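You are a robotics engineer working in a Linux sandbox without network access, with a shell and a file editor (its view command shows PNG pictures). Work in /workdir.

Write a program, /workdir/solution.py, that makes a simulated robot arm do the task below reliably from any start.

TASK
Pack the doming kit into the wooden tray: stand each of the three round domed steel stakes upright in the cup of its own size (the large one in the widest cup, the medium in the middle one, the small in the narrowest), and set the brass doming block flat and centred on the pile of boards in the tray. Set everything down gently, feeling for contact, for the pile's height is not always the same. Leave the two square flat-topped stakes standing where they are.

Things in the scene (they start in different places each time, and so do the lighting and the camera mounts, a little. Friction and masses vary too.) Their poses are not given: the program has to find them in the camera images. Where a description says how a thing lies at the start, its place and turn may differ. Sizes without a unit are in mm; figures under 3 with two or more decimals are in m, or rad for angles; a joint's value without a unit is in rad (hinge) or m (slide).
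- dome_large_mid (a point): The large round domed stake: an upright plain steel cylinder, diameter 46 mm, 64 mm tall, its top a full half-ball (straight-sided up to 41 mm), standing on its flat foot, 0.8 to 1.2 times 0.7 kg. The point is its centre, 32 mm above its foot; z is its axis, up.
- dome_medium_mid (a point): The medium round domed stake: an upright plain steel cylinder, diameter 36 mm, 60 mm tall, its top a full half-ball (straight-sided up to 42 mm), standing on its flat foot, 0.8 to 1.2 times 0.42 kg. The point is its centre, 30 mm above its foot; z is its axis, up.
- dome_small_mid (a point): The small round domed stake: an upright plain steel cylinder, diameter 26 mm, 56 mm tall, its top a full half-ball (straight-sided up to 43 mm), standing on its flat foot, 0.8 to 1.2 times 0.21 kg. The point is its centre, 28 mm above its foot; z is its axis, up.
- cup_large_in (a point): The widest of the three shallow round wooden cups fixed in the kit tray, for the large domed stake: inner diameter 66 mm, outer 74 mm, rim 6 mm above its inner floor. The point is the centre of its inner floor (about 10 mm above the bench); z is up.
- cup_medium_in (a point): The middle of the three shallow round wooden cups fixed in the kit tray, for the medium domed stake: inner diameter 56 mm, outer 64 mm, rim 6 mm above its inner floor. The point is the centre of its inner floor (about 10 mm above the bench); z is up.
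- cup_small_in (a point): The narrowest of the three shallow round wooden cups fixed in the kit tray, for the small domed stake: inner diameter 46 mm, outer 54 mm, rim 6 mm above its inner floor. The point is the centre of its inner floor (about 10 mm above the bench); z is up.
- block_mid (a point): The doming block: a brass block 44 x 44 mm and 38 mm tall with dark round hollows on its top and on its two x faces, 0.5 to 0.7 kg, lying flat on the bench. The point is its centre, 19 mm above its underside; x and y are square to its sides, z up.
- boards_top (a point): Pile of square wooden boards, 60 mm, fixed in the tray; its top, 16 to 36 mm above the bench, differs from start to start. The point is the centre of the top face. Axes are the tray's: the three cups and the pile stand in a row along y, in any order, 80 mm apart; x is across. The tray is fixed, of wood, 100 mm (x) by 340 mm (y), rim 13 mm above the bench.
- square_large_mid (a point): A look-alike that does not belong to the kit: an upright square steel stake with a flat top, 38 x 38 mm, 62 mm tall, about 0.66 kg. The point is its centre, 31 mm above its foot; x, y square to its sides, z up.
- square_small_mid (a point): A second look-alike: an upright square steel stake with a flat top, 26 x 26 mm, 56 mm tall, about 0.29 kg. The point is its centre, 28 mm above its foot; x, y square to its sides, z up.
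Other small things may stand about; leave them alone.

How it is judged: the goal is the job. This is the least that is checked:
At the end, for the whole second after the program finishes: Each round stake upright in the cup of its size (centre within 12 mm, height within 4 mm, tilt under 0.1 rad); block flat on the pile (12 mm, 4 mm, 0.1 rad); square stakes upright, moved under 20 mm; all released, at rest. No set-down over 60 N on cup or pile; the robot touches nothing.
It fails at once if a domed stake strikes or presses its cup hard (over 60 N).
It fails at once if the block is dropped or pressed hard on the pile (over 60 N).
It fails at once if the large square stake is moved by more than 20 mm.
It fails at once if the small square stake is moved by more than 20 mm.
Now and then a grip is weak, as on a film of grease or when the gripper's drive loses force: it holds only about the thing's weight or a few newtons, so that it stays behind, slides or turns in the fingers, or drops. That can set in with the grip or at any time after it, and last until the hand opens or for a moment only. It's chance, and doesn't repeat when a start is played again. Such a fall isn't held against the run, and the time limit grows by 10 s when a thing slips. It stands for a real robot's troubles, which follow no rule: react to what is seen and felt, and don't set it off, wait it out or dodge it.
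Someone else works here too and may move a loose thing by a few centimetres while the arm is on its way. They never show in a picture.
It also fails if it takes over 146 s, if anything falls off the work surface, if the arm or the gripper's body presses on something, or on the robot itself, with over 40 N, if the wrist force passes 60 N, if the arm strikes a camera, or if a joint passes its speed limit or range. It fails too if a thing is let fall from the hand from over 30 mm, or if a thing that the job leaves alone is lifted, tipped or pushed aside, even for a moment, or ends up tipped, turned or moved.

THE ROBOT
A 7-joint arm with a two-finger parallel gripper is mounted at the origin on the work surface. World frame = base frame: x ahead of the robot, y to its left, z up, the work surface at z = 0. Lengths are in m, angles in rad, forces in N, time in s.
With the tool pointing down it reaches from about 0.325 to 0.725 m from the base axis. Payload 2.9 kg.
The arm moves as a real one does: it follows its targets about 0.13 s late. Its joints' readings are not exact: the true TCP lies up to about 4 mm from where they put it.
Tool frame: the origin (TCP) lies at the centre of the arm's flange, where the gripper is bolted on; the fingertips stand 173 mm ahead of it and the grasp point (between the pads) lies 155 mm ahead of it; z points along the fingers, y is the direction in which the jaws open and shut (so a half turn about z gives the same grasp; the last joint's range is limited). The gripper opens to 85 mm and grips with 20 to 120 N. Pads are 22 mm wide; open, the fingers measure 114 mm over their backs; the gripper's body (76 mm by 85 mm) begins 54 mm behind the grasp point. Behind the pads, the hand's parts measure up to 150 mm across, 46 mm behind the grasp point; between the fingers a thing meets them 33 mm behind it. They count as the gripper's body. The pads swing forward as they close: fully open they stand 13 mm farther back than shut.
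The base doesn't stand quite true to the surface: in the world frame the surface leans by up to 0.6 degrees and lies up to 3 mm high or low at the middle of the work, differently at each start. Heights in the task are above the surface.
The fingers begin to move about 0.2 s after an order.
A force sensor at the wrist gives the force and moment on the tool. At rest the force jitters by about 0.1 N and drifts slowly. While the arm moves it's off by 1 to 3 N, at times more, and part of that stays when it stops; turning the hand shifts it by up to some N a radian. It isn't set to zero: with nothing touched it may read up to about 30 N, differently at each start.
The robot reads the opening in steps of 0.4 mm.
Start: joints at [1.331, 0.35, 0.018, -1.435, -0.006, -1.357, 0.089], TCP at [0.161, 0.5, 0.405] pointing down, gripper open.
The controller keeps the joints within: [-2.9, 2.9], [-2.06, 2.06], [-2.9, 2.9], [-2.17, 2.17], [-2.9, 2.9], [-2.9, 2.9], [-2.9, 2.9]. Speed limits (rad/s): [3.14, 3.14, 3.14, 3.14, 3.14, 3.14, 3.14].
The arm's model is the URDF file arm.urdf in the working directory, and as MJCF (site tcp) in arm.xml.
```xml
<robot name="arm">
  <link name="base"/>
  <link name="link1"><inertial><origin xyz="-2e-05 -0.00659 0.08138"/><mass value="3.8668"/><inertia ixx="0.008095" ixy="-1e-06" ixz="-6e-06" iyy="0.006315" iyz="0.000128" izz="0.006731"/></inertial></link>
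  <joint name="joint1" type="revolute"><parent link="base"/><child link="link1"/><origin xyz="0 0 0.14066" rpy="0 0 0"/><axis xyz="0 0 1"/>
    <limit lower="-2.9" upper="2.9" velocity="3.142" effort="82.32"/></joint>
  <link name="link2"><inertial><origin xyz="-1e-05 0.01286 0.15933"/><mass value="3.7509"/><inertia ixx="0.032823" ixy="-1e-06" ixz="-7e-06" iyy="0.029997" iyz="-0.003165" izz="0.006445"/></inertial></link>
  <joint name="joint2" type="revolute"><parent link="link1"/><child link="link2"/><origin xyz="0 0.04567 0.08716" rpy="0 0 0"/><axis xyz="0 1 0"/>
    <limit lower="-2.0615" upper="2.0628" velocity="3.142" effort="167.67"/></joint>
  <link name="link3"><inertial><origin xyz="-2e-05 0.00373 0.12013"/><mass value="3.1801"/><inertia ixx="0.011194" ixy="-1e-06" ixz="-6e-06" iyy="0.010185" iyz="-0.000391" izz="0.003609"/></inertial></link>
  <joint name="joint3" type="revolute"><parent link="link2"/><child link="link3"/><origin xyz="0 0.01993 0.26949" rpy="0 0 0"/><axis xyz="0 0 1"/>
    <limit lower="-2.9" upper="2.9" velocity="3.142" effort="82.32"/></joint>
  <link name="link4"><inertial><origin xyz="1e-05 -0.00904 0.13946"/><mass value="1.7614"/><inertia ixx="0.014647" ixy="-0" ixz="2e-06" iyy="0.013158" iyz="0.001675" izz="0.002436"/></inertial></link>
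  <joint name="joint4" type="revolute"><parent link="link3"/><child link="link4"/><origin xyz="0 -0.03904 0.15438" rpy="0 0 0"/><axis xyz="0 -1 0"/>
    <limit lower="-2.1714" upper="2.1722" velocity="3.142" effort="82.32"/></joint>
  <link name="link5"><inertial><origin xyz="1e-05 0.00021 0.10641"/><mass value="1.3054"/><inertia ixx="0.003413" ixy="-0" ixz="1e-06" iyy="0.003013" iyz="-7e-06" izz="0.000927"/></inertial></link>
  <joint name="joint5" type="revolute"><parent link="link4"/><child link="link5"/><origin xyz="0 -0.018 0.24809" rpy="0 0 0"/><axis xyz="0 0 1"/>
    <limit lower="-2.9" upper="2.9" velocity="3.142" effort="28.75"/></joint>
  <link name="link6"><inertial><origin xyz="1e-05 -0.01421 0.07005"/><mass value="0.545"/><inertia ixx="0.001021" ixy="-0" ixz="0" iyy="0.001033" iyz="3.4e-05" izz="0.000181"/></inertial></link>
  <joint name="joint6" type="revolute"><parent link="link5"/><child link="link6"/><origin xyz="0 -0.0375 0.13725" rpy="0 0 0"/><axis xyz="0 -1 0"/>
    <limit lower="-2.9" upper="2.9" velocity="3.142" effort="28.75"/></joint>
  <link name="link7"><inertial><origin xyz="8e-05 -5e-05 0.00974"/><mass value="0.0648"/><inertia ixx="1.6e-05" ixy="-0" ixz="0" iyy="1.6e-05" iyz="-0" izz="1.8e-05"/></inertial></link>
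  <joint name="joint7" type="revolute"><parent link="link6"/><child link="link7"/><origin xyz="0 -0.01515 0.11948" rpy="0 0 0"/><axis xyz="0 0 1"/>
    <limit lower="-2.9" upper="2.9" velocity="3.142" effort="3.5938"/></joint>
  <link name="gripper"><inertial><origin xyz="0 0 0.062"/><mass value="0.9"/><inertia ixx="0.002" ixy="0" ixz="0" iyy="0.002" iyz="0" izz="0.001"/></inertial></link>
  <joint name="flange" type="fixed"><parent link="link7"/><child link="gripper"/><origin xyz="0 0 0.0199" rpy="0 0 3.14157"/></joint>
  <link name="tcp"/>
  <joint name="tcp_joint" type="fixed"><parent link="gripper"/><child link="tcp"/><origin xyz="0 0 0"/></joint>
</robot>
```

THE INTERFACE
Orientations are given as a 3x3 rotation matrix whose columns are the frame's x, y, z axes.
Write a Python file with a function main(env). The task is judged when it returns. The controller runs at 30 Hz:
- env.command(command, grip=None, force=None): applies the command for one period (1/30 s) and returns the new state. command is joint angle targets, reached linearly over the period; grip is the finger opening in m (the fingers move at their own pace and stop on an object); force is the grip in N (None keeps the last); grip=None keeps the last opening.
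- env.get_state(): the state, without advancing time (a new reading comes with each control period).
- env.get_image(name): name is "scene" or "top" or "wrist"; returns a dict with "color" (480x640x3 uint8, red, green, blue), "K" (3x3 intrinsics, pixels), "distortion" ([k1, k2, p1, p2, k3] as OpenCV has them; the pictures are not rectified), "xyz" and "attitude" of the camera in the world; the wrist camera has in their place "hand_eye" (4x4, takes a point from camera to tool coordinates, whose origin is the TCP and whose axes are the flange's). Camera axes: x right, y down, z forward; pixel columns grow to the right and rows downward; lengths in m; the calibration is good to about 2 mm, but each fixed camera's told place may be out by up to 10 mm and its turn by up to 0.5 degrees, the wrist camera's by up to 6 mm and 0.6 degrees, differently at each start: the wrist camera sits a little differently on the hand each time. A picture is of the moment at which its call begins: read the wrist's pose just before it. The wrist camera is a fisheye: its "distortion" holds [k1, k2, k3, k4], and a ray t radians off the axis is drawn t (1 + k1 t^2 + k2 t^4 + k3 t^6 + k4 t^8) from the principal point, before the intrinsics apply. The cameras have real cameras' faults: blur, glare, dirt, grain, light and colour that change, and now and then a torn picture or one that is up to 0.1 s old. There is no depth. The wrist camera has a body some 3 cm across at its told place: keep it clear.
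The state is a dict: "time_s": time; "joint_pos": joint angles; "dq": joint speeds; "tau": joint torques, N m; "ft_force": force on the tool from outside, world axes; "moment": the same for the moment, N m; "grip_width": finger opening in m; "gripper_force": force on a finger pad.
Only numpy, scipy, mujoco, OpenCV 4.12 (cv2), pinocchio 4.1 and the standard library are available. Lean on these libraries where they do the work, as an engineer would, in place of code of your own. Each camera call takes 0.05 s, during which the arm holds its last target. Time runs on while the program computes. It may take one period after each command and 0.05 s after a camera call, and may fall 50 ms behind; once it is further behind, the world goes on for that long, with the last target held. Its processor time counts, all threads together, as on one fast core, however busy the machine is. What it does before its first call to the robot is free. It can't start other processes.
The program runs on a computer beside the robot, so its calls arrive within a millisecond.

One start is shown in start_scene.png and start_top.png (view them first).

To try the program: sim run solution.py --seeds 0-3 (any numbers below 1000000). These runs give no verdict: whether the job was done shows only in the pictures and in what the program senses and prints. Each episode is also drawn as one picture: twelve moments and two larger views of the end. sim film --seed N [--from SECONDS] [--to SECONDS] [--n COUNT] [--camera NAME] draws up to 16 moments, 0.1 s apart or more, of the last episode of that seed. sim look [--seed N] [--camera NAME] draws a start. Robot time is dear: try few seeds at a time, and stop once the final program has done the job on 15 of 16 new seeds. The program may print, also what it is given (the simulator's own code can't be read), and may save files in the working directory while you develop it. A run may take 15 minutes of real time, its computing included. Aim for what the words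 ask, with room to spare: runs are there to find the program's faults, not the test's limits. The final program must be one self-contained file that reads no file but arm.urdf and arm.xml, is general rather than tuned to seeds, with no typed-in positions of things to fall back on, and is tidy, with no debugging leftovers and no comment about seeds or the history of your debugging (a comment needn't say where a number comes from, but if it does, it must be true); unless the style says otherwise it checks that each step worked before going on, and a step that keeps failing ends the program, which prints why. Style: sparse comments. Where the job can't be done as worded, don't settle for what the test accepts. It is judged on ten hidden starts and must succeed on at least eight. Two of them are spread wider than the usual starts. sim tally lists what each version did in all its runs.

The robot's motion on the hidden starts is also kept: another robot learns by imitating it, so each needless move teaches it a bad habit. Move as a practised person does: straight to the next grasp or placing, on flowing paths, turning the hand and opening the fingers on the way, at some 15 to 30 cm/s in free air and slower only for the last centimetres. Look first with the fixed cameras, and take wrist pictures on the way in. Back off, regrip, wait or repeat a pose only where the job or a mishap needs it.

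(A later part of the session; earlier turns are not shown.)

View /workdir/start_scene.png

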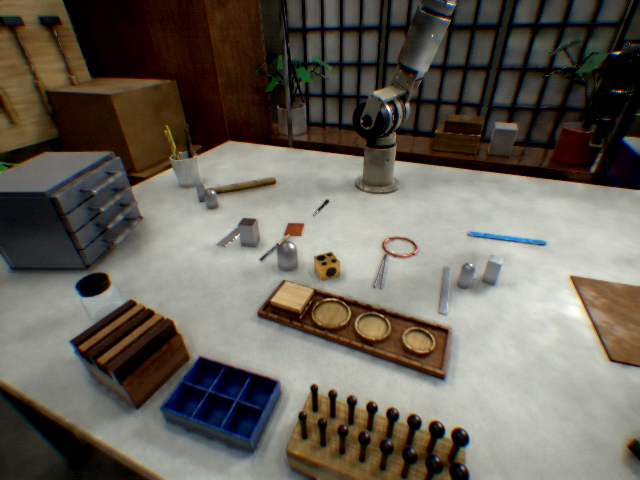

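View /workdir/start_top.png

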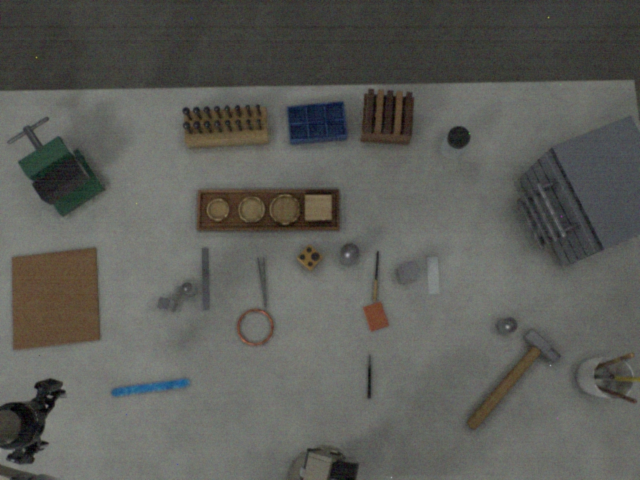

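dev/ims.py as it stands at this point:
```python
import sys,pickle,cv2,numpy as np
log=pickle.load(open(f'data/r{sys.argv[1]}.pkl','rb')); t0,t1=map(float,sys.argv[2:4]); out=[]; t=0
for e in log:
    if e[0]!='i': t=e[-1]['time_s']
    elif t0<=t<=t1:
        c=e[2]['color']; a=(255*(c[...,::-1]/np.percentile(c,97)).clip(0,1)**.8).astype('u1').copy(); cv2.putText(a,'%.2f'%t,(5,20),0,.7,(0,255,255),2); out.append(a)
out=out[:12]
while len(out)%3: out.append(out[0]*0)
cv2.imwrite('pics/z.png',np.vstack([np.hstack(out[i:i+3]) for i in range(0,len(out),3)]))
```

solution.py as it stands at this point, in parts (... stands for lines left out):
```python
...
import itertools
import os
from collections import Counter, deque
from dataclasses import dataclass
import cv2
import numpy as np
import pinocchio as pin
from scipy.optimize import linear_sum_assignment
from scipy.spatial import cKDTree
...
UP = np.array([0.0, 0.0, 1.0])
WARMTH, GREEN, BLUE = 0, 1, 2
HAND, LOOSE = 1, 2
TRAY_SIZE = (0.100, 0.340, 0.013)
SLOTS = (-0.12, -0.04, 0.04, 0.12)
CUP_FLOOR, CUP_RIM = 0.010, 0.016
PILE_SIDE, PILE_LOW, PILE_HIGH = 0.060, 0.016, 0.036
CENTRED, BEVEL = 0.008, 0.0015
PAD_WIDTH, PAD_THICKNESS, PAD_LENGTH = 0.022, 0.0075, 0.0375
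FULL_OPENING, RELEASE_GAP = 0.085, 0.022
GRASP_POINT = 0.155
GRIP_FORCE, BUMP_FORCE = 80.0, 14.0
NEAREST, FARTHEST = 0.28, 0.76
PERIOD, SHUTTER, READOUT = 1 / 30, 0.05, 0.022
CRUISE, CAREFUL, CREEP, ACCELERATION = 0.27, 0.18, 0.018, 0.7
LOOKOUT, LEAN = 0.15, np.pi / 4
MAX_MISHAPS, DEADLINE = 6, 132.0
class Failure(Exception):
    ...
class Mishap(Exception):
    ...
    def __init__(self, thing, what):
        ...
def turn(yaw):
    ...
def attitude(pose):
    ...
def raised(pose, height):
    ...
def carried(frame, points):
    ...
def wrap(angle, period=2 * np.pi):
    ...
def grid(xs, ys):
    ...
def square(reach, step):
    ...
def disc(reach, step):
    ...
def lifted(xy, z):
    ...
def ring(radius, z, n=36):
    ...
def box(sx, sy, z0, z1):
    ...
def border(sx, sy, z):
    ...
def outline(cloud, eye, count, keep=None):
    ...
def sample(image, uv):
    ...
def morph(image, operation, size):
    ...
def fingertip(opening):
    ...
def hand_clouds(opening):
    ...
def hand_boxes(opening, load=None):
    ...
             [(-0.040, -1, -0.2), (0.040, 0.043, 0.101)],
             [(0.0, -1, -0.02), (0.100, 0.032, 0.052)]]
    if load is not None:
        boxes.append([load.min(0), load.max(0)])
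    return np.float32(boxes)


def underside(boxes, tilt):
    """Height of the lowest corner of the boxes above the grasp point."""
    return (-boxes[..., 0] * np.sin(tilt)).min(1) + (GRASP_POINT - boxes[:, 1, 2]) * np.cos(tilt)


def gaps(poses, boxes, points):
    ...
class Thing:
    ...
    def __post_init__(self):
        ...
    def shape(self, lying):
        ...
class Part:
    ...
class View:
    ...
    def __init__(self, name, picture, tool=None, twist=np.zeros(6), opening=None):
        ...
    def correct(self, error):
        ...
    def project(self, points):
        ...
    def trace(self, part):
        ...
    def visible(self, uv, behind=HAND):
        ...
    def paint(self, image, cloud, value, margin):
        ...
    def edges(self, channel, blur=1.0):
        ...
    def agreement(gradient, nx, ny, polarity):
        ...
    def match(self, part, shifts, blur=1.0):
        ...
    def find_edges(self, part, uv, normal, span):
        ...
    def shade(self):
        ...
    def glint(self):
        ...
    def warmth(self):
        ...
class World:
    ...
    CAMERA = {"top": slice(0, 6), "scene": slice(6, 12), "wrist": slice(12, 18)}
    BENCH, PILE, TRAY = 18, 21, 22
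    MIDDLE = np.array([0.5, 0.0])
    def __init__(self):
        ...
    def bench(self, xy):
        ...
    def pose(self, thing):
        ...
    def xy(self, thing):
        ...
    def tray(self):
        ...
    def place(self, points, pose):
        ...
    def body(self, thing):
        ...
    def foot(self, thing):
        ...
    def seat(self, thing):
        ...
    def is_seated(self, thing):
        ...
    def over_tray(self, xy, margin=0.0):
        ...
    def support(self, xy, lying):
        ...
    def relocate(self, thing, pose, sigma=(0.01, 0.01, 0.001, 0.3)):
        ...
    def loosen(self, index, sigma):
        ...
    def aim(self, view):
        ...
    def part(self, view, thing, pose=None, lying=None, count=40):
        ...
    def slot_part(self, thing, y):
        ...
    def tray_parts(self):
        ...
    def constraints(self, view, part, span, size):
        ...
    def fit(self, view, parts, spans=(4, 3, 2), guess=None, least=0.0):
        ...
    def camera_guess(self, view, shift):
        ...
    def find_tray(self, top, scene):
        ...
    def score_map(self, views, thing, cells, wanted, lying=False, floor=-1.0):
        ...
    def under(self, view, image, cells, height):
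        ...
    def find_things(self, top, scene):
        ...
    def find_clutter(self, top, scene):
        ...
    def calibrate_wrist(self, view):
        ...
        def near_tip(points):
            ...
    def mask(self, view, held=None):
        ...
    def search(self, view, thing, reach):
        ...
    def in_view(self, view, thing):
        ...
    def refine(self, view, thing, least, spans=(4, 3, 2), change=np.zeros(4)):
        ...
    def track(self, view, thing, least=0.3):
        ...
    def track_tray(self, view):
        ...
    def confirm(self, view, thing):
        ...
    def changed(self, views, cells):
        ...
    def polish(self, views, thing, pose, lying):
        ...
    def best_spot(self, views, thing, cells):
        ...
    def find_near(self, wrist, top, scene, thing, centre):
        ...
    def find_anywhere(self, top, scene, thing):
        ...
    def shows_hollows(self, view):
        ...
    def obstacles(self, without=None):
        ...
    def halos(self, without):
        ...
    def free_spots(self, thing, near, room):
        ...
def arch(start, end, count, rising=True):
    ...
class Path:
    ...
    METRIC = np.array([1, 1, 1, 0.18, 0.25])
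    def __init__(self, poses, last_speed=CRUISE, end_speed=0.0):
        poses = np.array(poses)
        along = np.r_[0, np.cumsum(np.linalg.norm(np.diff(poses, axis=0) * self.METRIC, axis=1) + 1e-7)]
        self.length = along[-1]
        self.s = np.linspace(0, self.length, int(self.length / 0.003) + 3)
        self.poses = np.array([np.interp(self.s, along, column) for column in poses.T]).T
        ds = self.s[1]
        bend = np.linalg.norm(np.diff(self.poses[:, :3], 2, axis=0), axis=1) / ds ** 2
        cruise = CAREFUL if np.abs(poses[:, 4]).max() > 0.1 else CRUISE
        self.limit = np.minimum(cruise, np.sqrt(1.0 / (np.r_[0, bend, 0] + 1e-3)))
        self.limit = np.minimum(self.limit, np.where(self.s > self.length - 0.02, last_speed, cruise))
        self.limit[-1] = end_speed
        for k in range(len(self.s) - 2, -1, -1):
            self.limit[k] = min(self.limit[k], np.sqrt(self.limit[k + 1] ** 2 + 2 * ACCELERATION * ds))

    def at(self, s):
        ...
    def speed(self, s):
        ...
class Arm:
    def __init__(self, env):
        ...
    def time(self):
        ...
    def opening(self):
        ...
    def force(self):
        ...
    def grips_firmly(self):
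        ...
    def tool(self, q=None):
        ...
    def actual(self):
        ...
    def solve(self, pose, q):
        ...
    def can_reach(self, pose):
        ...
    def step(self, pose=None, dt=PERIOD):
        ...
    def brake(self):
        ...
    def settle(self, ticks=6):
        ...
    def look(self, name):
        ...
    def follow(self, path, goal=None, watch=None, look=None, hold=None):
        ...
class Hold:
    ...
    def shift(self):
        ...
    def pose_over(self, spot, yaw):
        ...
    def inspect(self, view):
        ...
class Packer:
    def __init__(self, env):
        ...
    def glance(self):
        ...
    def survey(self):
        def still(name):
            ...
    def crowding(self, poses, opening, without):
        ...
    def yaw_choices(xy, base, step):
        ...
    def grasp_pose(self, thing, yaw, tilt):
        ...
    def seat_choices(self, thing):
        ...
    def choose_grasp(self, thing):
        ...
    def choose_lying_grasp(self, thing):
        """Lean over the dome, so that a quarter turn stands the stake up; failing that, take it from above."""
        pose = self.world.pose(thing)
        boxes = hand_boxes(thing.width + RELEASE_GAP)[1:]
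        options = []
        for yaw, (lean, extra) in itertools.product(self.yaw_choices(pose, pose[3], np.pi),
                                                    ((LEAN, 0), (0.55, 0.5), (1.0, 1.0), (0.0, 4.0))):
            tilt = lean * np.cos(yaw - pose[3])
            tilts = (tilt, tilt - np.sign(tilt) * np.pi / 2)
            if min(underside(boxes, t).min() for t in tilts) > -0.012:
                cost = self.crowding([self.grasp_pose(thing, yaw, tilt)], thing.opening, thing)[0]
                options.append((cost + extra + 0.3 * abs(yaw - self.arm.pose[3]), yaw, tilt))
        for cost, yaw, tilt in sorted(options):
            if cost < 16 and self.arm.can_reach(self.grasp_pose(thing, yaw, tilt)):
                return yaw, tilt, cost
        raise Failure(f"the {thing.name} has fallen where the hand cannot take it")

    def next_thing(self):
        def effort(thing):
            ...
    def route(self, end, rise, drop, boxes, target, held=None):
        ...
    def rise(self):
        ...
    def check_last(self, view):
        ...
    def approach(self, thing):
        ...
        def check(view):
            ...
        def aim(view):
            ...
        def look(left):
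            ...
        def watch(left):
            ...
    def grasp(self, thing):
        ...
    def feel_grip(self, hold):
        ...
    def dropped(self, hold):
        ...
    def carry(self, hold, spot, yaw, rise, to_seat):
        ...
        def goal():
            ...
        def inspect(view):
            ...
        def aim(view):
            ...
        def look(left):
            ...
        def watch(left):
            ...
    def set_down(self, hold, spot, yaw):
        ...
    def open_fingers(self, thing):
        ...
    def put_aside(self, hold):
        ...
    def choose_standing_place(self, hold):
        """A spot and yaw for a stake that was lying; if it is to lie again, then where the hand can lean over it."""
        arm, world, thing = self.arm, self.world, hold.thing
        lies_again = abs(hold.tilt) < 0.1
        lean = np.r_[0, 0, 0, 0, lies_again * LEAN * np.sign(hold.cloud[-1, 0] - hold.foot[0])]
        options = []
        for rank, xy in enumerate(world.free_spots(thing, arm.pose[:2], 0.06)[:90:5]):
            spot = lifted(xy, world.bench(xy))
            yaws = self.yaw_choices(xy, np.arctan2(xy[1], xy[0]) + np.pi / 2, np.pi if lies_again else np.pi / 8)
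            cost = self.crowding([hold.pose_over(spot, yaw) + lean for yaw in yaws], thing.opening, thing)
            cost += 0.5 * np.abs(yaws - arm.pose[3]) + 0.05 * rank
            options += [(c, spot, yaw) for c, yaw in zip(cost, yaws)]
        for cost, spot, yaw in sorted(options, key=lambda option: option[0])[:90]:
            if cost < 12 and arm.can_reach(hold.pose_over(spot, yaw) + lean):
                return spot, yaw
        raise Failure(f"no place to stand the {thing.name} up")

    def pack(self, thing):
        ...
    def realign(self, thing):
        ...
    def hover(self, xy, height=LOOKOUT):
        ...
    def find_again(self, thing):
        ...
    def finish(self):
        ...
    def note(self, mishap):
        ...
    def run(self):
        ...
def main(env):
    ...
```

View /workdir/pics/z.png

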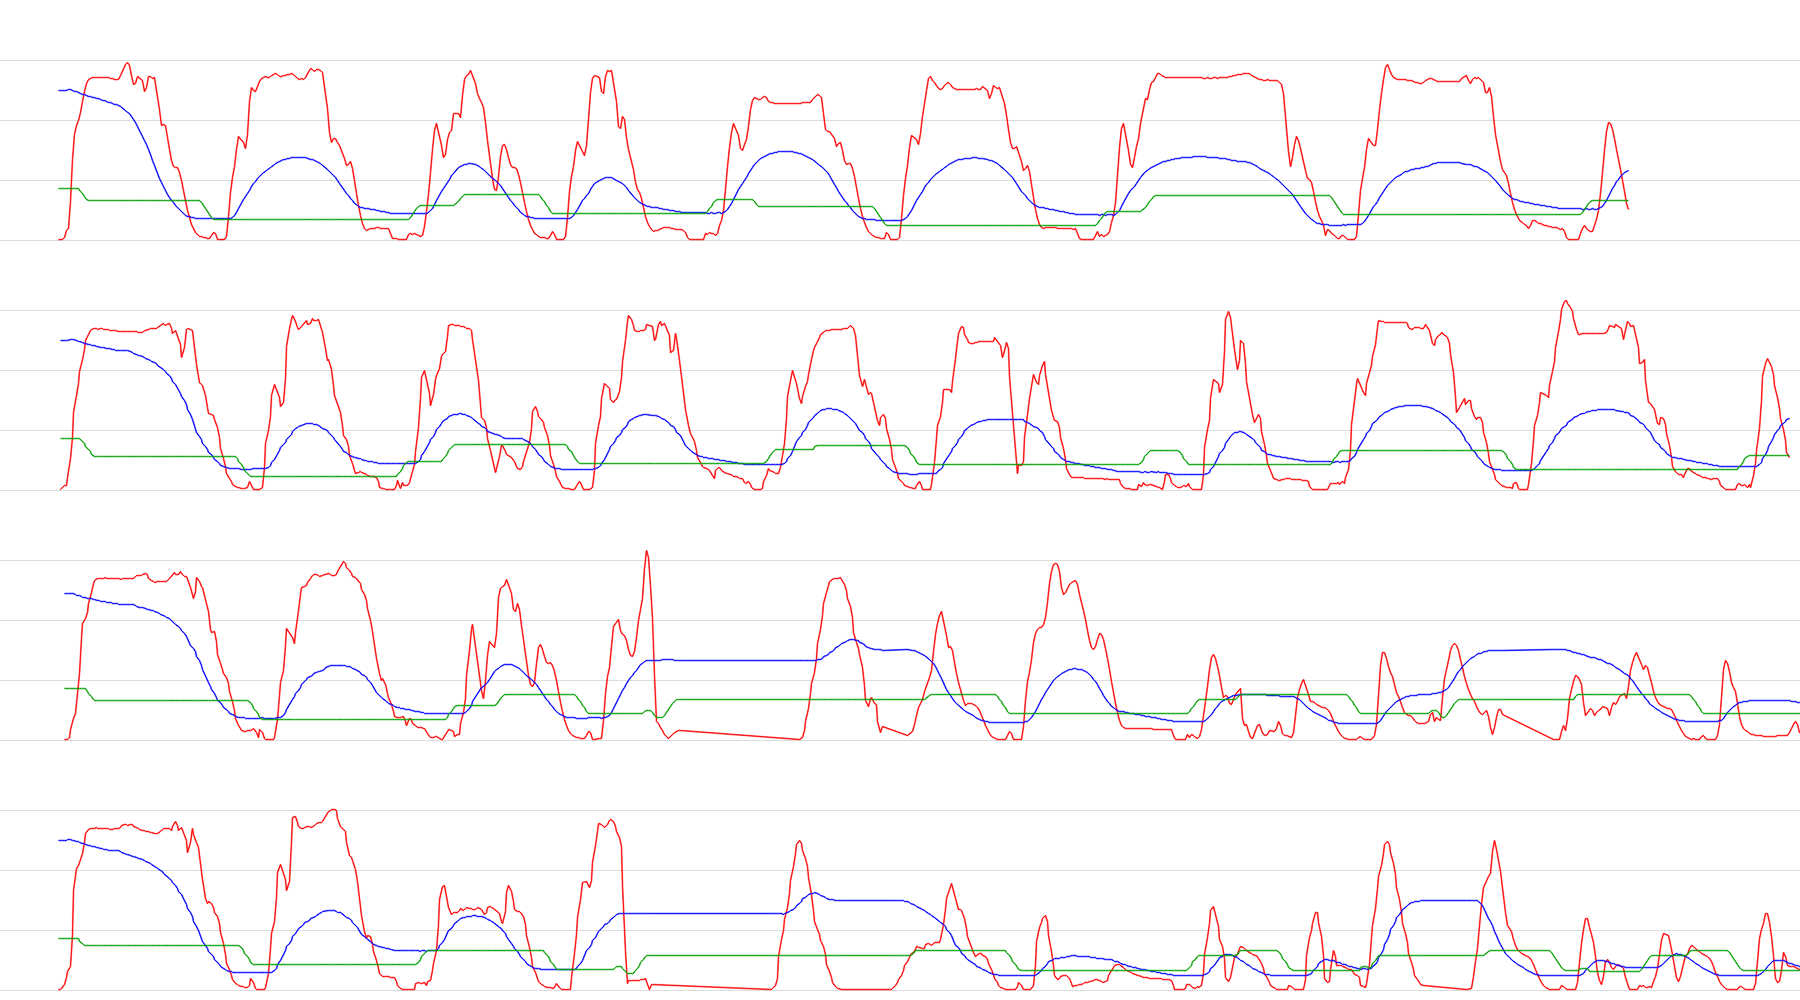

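```bash
cd /workdir && python - <<'E'
s=open('solution.py').read()
a='''        self.limit = np.minimum(cruise, np.sqrt(1.0 / (np.r_[0, bend, 0] + 1e-3)))
'''
assert s.count(a)==1
s=s.replace(a,'''        self.limit = np.minimum(cruise, np.sqrt(1.3 / (np.r_[0, bend, 0] + 1e-3)))
        # One swell of speed per move: no spurt between an end and the bend next to it.
        for half in (self.limit[len(bend) // 2::-1], self.limit[len(bend) // 2:]):
            half[:] = np.minimum(half, np.minimum.accumulate(half).clip(0.13))
''')
open('solution.py','w').write(s)
E
awk 'length>120{print FILENAME":"NR}' solution.py; python -m pyflakes solution.py 2>&1 | head; cat dev/fake.py | head -30; OMP_NUM_THREADS=1 python dev/fake.py $(seq 0 19) 2>&1 | cut -c1-200
```

```text
# offline start-up check on the saved stills
import sys,pickle,time; sys.path.insert(0,'.')
from solution import *
np.set_printoptions(precision=1,suppress=True,linewidth=200)
class Env:
    def __init__(s,i): s.d=pickle.load(open(f'data/s{i}.pkl','rb')); s.k={}
    def get_state(s): return s.d['s']
    def get_image(s,n):
        L=[m for a,m in s.d['im'] if a==n]; s.k[n]=s.k.get(n,-1)+1; return L[s.k[n]%len(L)]
if __name__=='__main__':
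  for i in map(int,sys.argv[1:]):
    p=Packer(Env(i)); t=time.process_time(); p.survey(); t1=time.process_time(); th=p.next_thing(); t2=time.process_time()
    w=p.world; y,_,c=p.choose_grasp(th); p.route(p.grasp_pose(th,y,0),0,.05,hand_boxes(th.opening),th)
    print(i,'%.2f %.3f %.3f'%(t1-t,t2-t1,time.process_time()-t2),th.name,np.array([p.choose_grasp(t)[2] for t in w.kit]),np.array([p.seat_choices(t)[1].min() for t in w.kit]),'r',np.array([np.hypot(*w.xy(t))*100 for t in w.kit]),np.array([np.hypot(*w.seat(t)[:2])*100 for t in w.kit]).max().round(1), 'minsep %.0f'%(1000*min(np.linalg.norm(w.xy(a)-w.xy(b)) for a,b in itertools.combinations(w.things,2))))
0 1.23 0.016 0.006 small stake [0.1 0.1 0.5 1.6] [0.  0.  0.  0.2] r [56.9 43.1 61.5 66.6] 70.0 minsep 79
1 1.28 0.017 0.008 medium stake [0.2 0.2 0.4 0.8] [0.  0.  0.  0.2] r [58.8 48.  56.6 48.7] 69.5 minsep 102
2 1.25 0.016 0.006 medium stake [0.  0.  0.  0.3] [0.  0.  0.  0.2] r [59.6 54.9 45.5 61.6] 64.8 minsep 113
3 1.15 0.016 0.008 large stake [0.  0.  0.  1.7] [0.  0.  0.  0.2] r [66.3 52.6 53.9 54.1] 70.8 minsep 101
4 1.27 0.017 0.008 large stake [0.  0.2 0.  0.5] [0.  0.  0.  0.2] r [58.9 42.7 56.5 46.8] 71.3 minsep 93
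5 1.18 0.016 0.008 small stake [0.  0.8 0.  0.5] [0.  0.  0.  0.2] r [55.9 49.6 50.4 60.6] 66.9 minsep 80
6 1.29 0.016 0.006 small stake [0.  0.  0.  0.4] [0.  0.  0.  0.2] r [47.5 50.5 50.2 47.5] 66.9 minsep 69
7 1.21 0.016 0.007 medium stake [0.4 0.  0.  2.1] [0.  0.  0.  0.2] r [56.6 64.  66.1 47.2] 70.0 minsep 97
8 0.77 0.010 0.005 medium stake [0.1 0.1 0.7 0.6] [0.  0.  0.  0.2] r [48.4 51.5 53.1 53.2] 66.7 minsep 67
9 0.90 0.014 0.007 small stake [0.1 0.1 1.5 2.4] [0.  0.  0.  0.2] r [51.8 45.6 56.2 44.7] 69.4 minsep 74
10 0.92 0.010 0.005 large stake [0.7 0.  0.5 0.5] [0.  0.  0.  0.2] r [51.  45.1 53.5 44.4] 67.4 minsep 128
11 0.87 0.011 0.003 block [0.4 0.6 0.2 0.3] [0.  0.  0.  0.2] r [46.9 53.5 50.8 57.6] 63.0 minsep 87
12 0.80 0.011 0.005 large stake [0.8 0.1 4.1 1.3] [0.5 0.  0.  0.2] r [64.1 48.4 48.8 53.8] 71.8 minsep 84
13 0.83 0.017 0.007 large stake [0.  0.  0.  0.3] [0.  0.  0.  0.2] r [46.3 54.4 42.9 54. ] 69.4 minsep 147
14 0.86 0.012 0.003 block [0.1 0.5 0.  0.5] [0.  0.  0.  0.2] r [43.6 58.1 62.3 61.4] 68.7 minsep 117
15 1.06 0.015 0.004 block [0.  0.  0.1 1.1] [0.  0.  0.  0.2] r [43.5 60.6 43.3 58.2] 70.4 minsep 79
16 0.92 0.012 0.004 block [0.  0.  0.  1.5] [0.  0.  0.  0.2] r [56.6 51.8 44.5 51.7] 68.5 minsep 87
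17 0.98 0.014 0.007 medium stake [0.6 0.2 0.2 2.6] [0.  0.  0.  0.2] r [53.1 59.3 46.6 67.8] 65.9 minsep 95
18 0.88 0.017 0.004 block [0.3 0.  0.2 1.4] [0.  0.  0.  0.2] r [56.2 59.8 48.7 43.4] 71.6 minsep 92
19 0.99 0.012 0.004 block [0.3 0.  0.  0.7] [0.  0.  0.  0.2] r [58.9 58.  43.  63.5] 70.0 minsep 106
```

```bash
cd /workdir && cat > dev/chk.py <<'E'
import sys,time; sys.path.insert(0,'dev')
from fake import *
import solution
rng=np.random.default_rng(0)
for i in range(20):
    res=[]
    for b in (1e-6,.0015):
        solution.BEVEL=b; p=Packer(Env(i)); p.survey(); res.append(np.array([p.world.xy(t) for t in p.world.things]))
    w,arm=p.world,p.arm; o=[]
    for t in w.kit[:3]:
        keep=w.pose(t); xy=w.free_spots(t,(w.xy(t)+w.seat(t)[:2])/2,.03)[0]; t.lying=True; w.relocate(t,np.r_[xy,0,rng.uniform(-3,3)])
        def go(pose):
            for q in Path(np.vstack([arm.pose,pose])).poses[::3]: arm.q=arm.solve(q,arm.q)[0]
            arm.pose=pose; arm.state=dict(arm.state,joint_pos=arm.q,grip_width=t.width-.002)
        go(np.r_[xy,.15,np.arctan2(xy[1],xy[0]),0]); s=''; a=time.process_time()
        try:
            for n in range(4):
                y,tl,c=p.choose_lying_grasp(t); go(p.grasp_pose(t,y,tl)); s+='L' if tl else 'f'
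                up=abs(tl)>.1; foot=w.place(np.array([-t.height/2,0,t.width/2])*up,w.pose(t)); inv=arm.tool().inverse()
                h=Hold(t,carried(inv,w.body(t)),carried(inv,foot)*[1,0,1],tl-up*np.sign(tl)*np.pi/2,t.width,w.foot(t))
                spot,y=p.choose_standing_place(h); go(h.pose_over(spot,y))
                if up: break
                w.relocate(t,np.r_[spot[:2],0,y+np.pi*(h.cloud[-1,0]<h.foot[0])])
        except Failure as e: s+=str(e)
        o.append(s+' %.1f'%(time.process_time()-a)); t.lying=False; w.relocate(t,keep)
    print(i,np.abs(res[0]-res[1]).max(1)*1000,o)
E
OMP_NUM_THREADS=1 python dev/chk.py
```

```text
0 [0.  0.  0.  0.3 0.3 0.3] ['L 0.1', 'the medium stake has fallen where the hand cannot take it 0.0', 'fL 0.1']
1 [0.1 0.1 0.1 0.1 0.1 0.1] ['fL 0.2', 'L 0.1', 'Lno place to stand the small stake up 0.2']
2 [0.  0.2 0.2 0.1 0.3 0.1] ['fL 0.2', 'L 0.1', 'the small stake has fallen where the hand cannot take it 0.0']
3 [0.2 0.2 0.2 0.3 0.5 0.8] ['L 0.1', 'L 0.1', 'fL 0.2']
4 [0.1 0.1 0.1 0.1 0.3 0.2] ['L 0.1', 'the medium stake has fallen where the hand cannot take it 0.0', 'L 0.1']
5 [0.1 0.1 0.2 0.1 0.1 0.1] ['L 0.1', 'Lno place to stand the medium stake up 0.2', 'the small stake has fallen where the hand cannot take it 0.0']
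6 [0.1 0.  0.1 0.1 0.1 0.1] ['L 0.1', 'L 0.1', 'fL 0.1']
7 [0.  0.1 0.1 0.1 0.1 0. ] ['fL 0.2', 'L 0.1', 'L 0.1']
8 [0.  0.1 0.1 0.2 0.3 0.3] ['L 0.1', 'the medium stake has fallen where the hand cannot take it 0.0', 'fL 0.1']
9 [0.1 0.1 0.2 0.1 0.3 0.4] ['fL 0.2', 'L 0.1', 'L 0.1']
10 [0.1 0.1 0.1 0.1 0.3 0.1] ['L 0.1', 'the medium stake has fallen where the hand cannot take it 0.0', 'L 0.1']
11 [0.2 0.1 0.1 0.1 0.8 0.3] ['L 0.1', 'fL 0.2', 'the small stake has fallen where the hand cannot take it 0.0']
12 [0.4 0.3 0.2 0.4 0.2 0.6] ['Lno place to stand the large stake up 0.1', 'Lno place to stand the medium stake up 0.2', 'fL 0.2']
13 [0.2 0.1 0.2 0.  0.1 0.3] ['L 0.1', 'L 0.1', 'the small stake has fallen where the hand cannot take it 0.0']
14 [0.2 0.1 0.2 0.1 0.5 0.5] ['fL 0.1', 'L 0.2', 'fL 0.1']
15 [0.8 1.1 1.  0.7 0.9 4.6] ['Lno place to stand the large stake up 0.1', 'L 0.1', 'the small stake has fallen where the hand cannot take it 0.0']
16 [0.4 0.3 0.3 0.6 3.1 0.3] ['L 0.1', 'the medium stake has fallen where the hand cannot take it 0.0', 'L 0.1']
17 [0.2 0.2 0.2 0.2 0.2 0.2] ['fL 0.2', 'fL 0.1', 'fL 0.1']
18 [0.1 0.1 0.1 0.2 0.4 0.3] ['L 0.1', 'the medium stake has fallen where the hand cannot take it 0.0', 'L 0.1']
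19 [0.3 0.2 0.1 0.5 0.  0.3] ['fL 0.1', 'L 0.1', 'the small stake has fallen where the hand cannot take it 0.0']
```

```bash
cd /workdir && python - <<'E'
s=open('dev/chk.py').read()
s=s.replace("for b in (1e-6,.0015)","for b in (.0015,)").replace("res[1]","res[0]")
s=s.replace("w,arm=p.world,p.arm; o=[]","w,arm=p.world,p.arm; o=[]; q0,p0=arm.q.copy(),arm.pose.copy()")
s=s.replace("        keep=w.pose(t);","        arm.q,arm.pose=q0.copy(),p0.copy(); keep=w.pose(t);")
s=s.replace("go(np.r_[xy,.15,np.arctan2(xy[1],xy[0]),0]);","go(np.r_[.45,.2,.2,.4,0]); go(np.r_[xy,.15,np.arctan2(xy[1],xy[0]),0]);")
s=s.replace("s+=str(e)","s+=str(e)[:12]+' r%.2f rel%.2f tl%.2f q%s'%(np.hypot(*w.xy(t)),wrap(arm.pose[3]-np.arctan2(*w.xy(t)[::-1])),arm.pose[4],arm.q)")
s=s.replace("np.abs(res[0]-res[0]).max(1)*1000,","")
open('dev/chk.py','w').write(s)
E
OMP_NUM_THREADS=1 python dev/chk.py
```

```text
0 ['L 0.1', 'L 0.1', 'fL 0.2']
1 ['fL 0.2', 'L 0.1', 'Lno place to  r0.57 rel2.39 tl0.55 q[ 0.5  0.6 -0.1 -2.  -1.  -0.5 -1.2] 0.2']
2 ['fL 0.2', 'L 0.1', 'L 0.3']
3 ['L 0.1', 'L 0.1', 'fL 0.2']
4 ['L 0.1', 'the medium s r0.55 rel0.00 tl0.00 q[ 0.1  0.5 -0.1 -1.5  0.  -1.1  0.1] 0.0', 'L 0.1']
5 ['L 0.1', 'L 0.1', 'L 0.1']
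6 ['L 0.1', 'L 0.1', 'fL 0.2']
7 ['fL 0.1', 'L 0.1', 'L 0.1']
8 ['L 0.1', 'fL 0.1', 'fL 0.1']
9 ['fL 0.1', 'L 0.1', 'L 0.1']
10 ['L 0.1', 'fL 0.1', 'L 0.1']
11 ['L 0.1', 'fL 0.1', 'L 0.1']
12 ['Lno place to  r0.67 rel-0.45 tl0.55 q[ 0.3  1.3  0.1 -0.3  0.1 -2.   0.5] 0.1', 'Lno place to  r0.59 rel2.51 tl0.55 q[ 0.2  0.6 -0.2 -2.  -1.  -0.4 -1.3] 0.1', 'fL 0.1']
13 ['L 0.1', 'L 0.1', 'L 0.1']
14 ['fL 0.2', 'L 0.2', 'fL 0.2']
15 ['Lno place to  r0.55 rel2.43 tl0.55 q[ 0.3  0.6 -0.2 -2.1 -1.1 -0.4 -1.1] 0.1', 'L 0.1', 'L 0.1']
16 ['L 0.1', 'L 0.1', 'L 0.1']
17 ['fL 0.1', 'fL 0.1', 'fL 0.1']
18 ['L 0.1', 'L 0.1', 'L 0.1']
19 ['fL 0.1', 'L 0.1', 'the small st r0.53 rel0.00 tl0.00 q[-0.1  0.5 -0.1 -1.6  0.  -1.1  0.1] 0.0']
```

```bash
cd /workdir && python - <<'E'
s=open('solution.py').read()
i=s.index("def underside"); j=s.index("def gaps"); s=s[:i]+s[j:]
i=s.index("        boxes = hand_boxes(thing.width + RELEASE_GAP)[1:]"); j=s.index("        for cost, yaw, tilt in sorted(options)")
s=s[:i]+'''        options = []
        for yaw in self.yaw_choices(pose, pose[3], np.pi):
            for tilt, extra in ((LEAN * np.cos(yaw - pose[3]), 0.0), (0.0, 4.0)):
                cost = self.crowding([self.grasp_pose(thing, yaw, tilt)], thing.opening, thing)[0]
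                options.append((cost + extra + 0.3 * abs(yaw - self.arm.pose[3]), yaw, tilt))
'''+s[j:]
open('solution.py','w').write(s)
E
OMP_NUM_THREADS=1 python dev/chk.py | grep -v "^[0-9]* \['f*L 0..', 'f*L 0..', 'f*L 0..'\]"; echo "{'v':1}" > dev/cfg.txt; sim run solution.py --seeds 100-103; sim tally | tail -2
```

```text
4 ['L 0.1', 'the medium s r0.55 rel0.00 tl0.00 q[ 0.1  0.5 -0.1 -1.5  0.  -1.1  0.1] 0.0', 'L 0.1']
19 ['fL 0.2', 'L 0.1', 'the small st r0.53 rel0.00 tl0.00 q[-0.1  0.5 -0.1 -1.6  0.  -1.1  0.1] 0.0']
seed 100: ran (29.22 s, 0.78 s of it while the program computed)
  peaks (forces smoothed over 0.04 s; joint_speed as a share of its limit): {'wrist_N': 9.86, 'joint_speed': 0.32}
  printed:
    The kit is packed.
seed 101: ran (32.5 s, 1.32 s of it while the program computed)
  peaks (forces smoothed over 0.04 s; joint_speed as a share of its limit): {'wrist_N': 11.85, 'joint_speed': 0.36}
  printed:
    15.9 s, small stake: slipped out of the fingers
    25.0 s, block: slipped out of the fingers
    The kit is packed.
seed 102: ran (27.11 s, 0.96 s of it while the program computed)
  peaks (forces smoothed over 0.04 s; joint_speed as a share of its limit): {'wrist_N': 11.6, 'joint_speed': 0.41}; upsets: ['dome_large was moved 26 mm at 4.9 s']
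  printed:
    The kit is packed.
seed 103: ran (25.92 s, 0.98 s of it while the program computed)
  peaks (forces smoothed over 0.04 s; joint_speed as a share of its limit): {'wrist_N': 12.15, 'joint_speed': 0.32}; upsets: ['dome_large was moved 18 mm at 13.2 s']
  printed:
    The kit is packed.
seed 100 drawn, picture: /workdir/pics/film_43_100.png
seed 101 drawn, picture: /workdir/pics/film_43_101.png
seed 102 drawn, picture: /workdir/pics/film_43_102.png
seed 103 drawn, picture: /workdir/pics/film_43_103.png
4 run
version 6, dev/rec.py: 7 runs, on seeds 11-17; peak wrist force 20 N, highest fall 78 mm, largest shift of a thing to be left alone 188 mm
version 7, solution.py as it stands: 4 runs, on seeds 100-103; peak wrist force 12 N, highest fall 0 mm, largest shift of a thing to be left alone 0 mm
```

```bash
cd /workdir && cat > dev/ends.py <<'E'
import sys,glob,cv2,numpy as np
rows=[]
for s in sys.argv[1:]:
    a=cv2.imread(sorted(glob.glob(f'pics/film_*_{s}.png'))[-1]); sc=cv2.resize(a[450:675,900:1200],None,fx=2,fy=2,interpolation=2)
    r=np.hstack([a[675:1125],sc]); cv2.putText(r,s,(5,440),0,1,(0,0,255),2); rows.append(r)
cv2.imwrite('pics/z.png',np.vstack(rows))
E
python dev/ends.py 100 101 102 103
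```

View /workdir/pics/z.png

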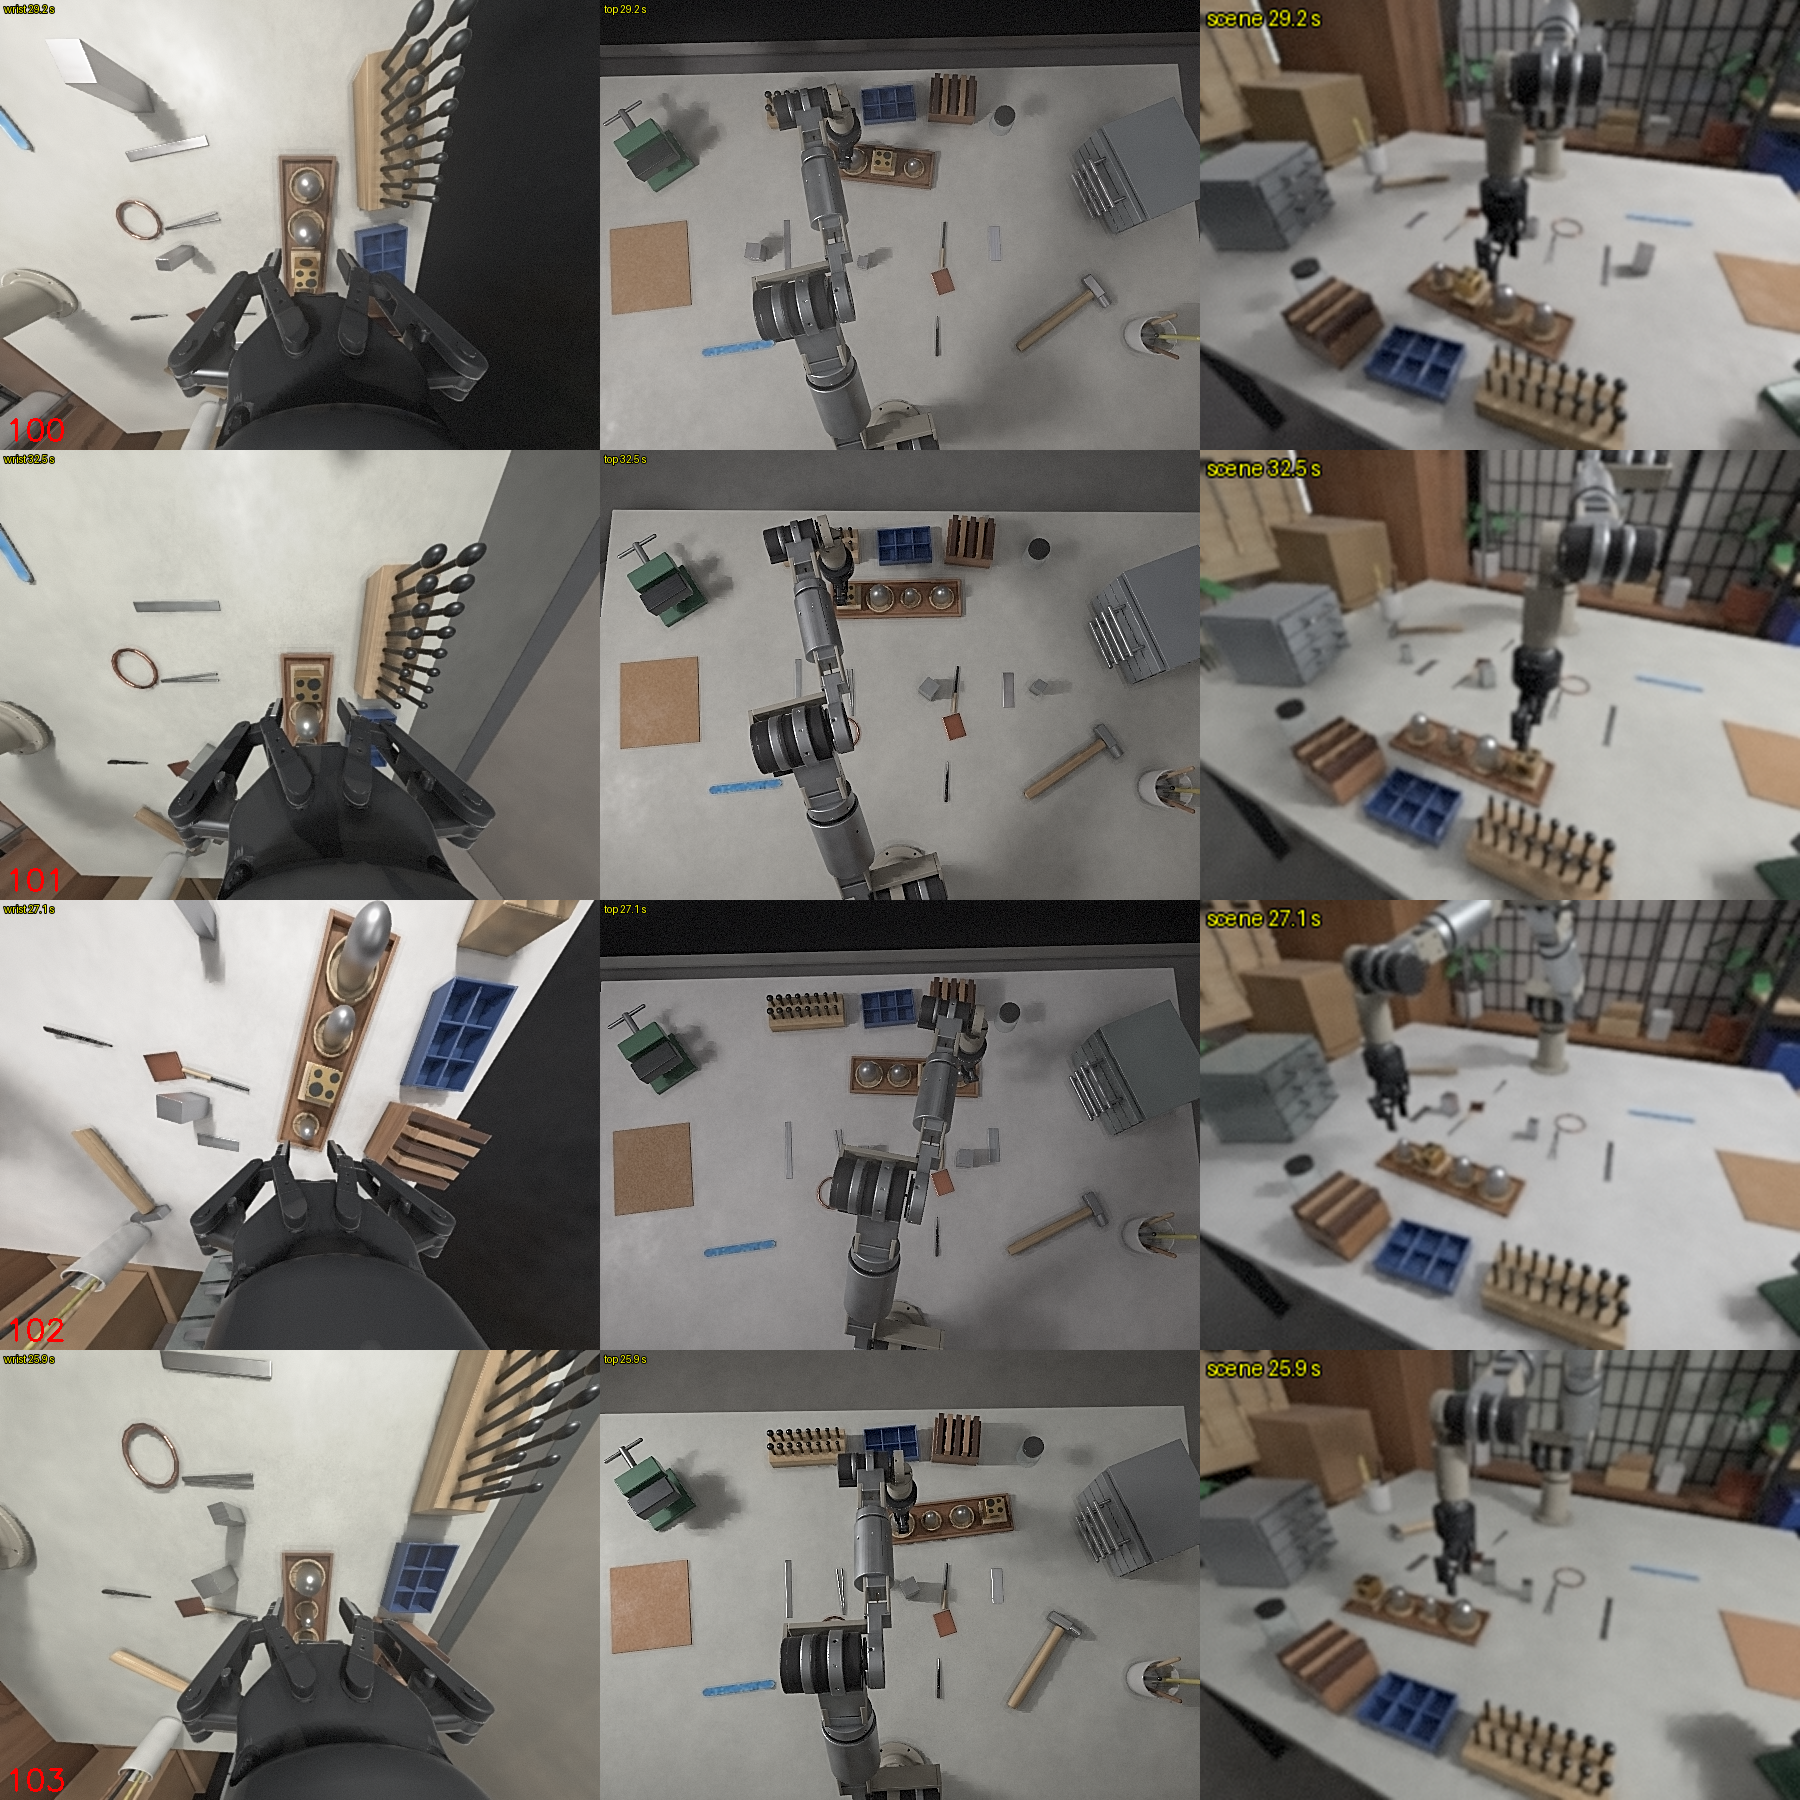

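```bash
cd /workdir && sim run solution.py --seeds 104-107 | grep -v drawn; sim tally | tail -1; python dev/ends.py 104 105 106 107
```

View /workdir/pics/z.png

```text
seed 104: ran (25.85 s, 0.53 s of it while the program computed)
  peaks (forces smoothed over 0.04 s; joint_speed as a share of its limit): {'wrist_N': 14.73, 'joint_speed': 0.35}
  printed:
    The kit is packed.
seed 105: ran (35.71 s, 1.01 s of it while the program computed)
  peaks (forces smoothed over 0.04 s; joint_speed as a share of its limit): {'wrist_N': 14.12, 'joint_speed': 0.34}; upsets: ['dome_large was moved 29 mm at 5.5 s']
  printed:
    10.4 s, large stake: slipped out of the fingers
    26.4 s, block: slipped out of the fingers
    The kit is packed.
seed 106: ran (28.84 s, 1.41 s of it while the program computed)
  peaks (forces smoothed over 0.04 s; joint_speed as a share of its limit): {'wrist_N': 10.12, 'joint_speed': 0.31}
  printed:
    10.3 s, small stake: slipped out of the fingers
    The kit is packed.
seed 107: ran (29.09 s, 1.04 s of it while the program computed)
  peaks (forces smoothed over 0.04 s; joint_speed as a share of its limit): {'wrist_N': 11.86, 'joint_speed': 0.33}
  printed:
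    The kit is packed.
4 run
version 7, solution.py as it stands: 8 runs, on seeds 100-107; peak wrist force 15 N, highest fall 0 mm, largest shift of a thing to be left alone 0 mm
```

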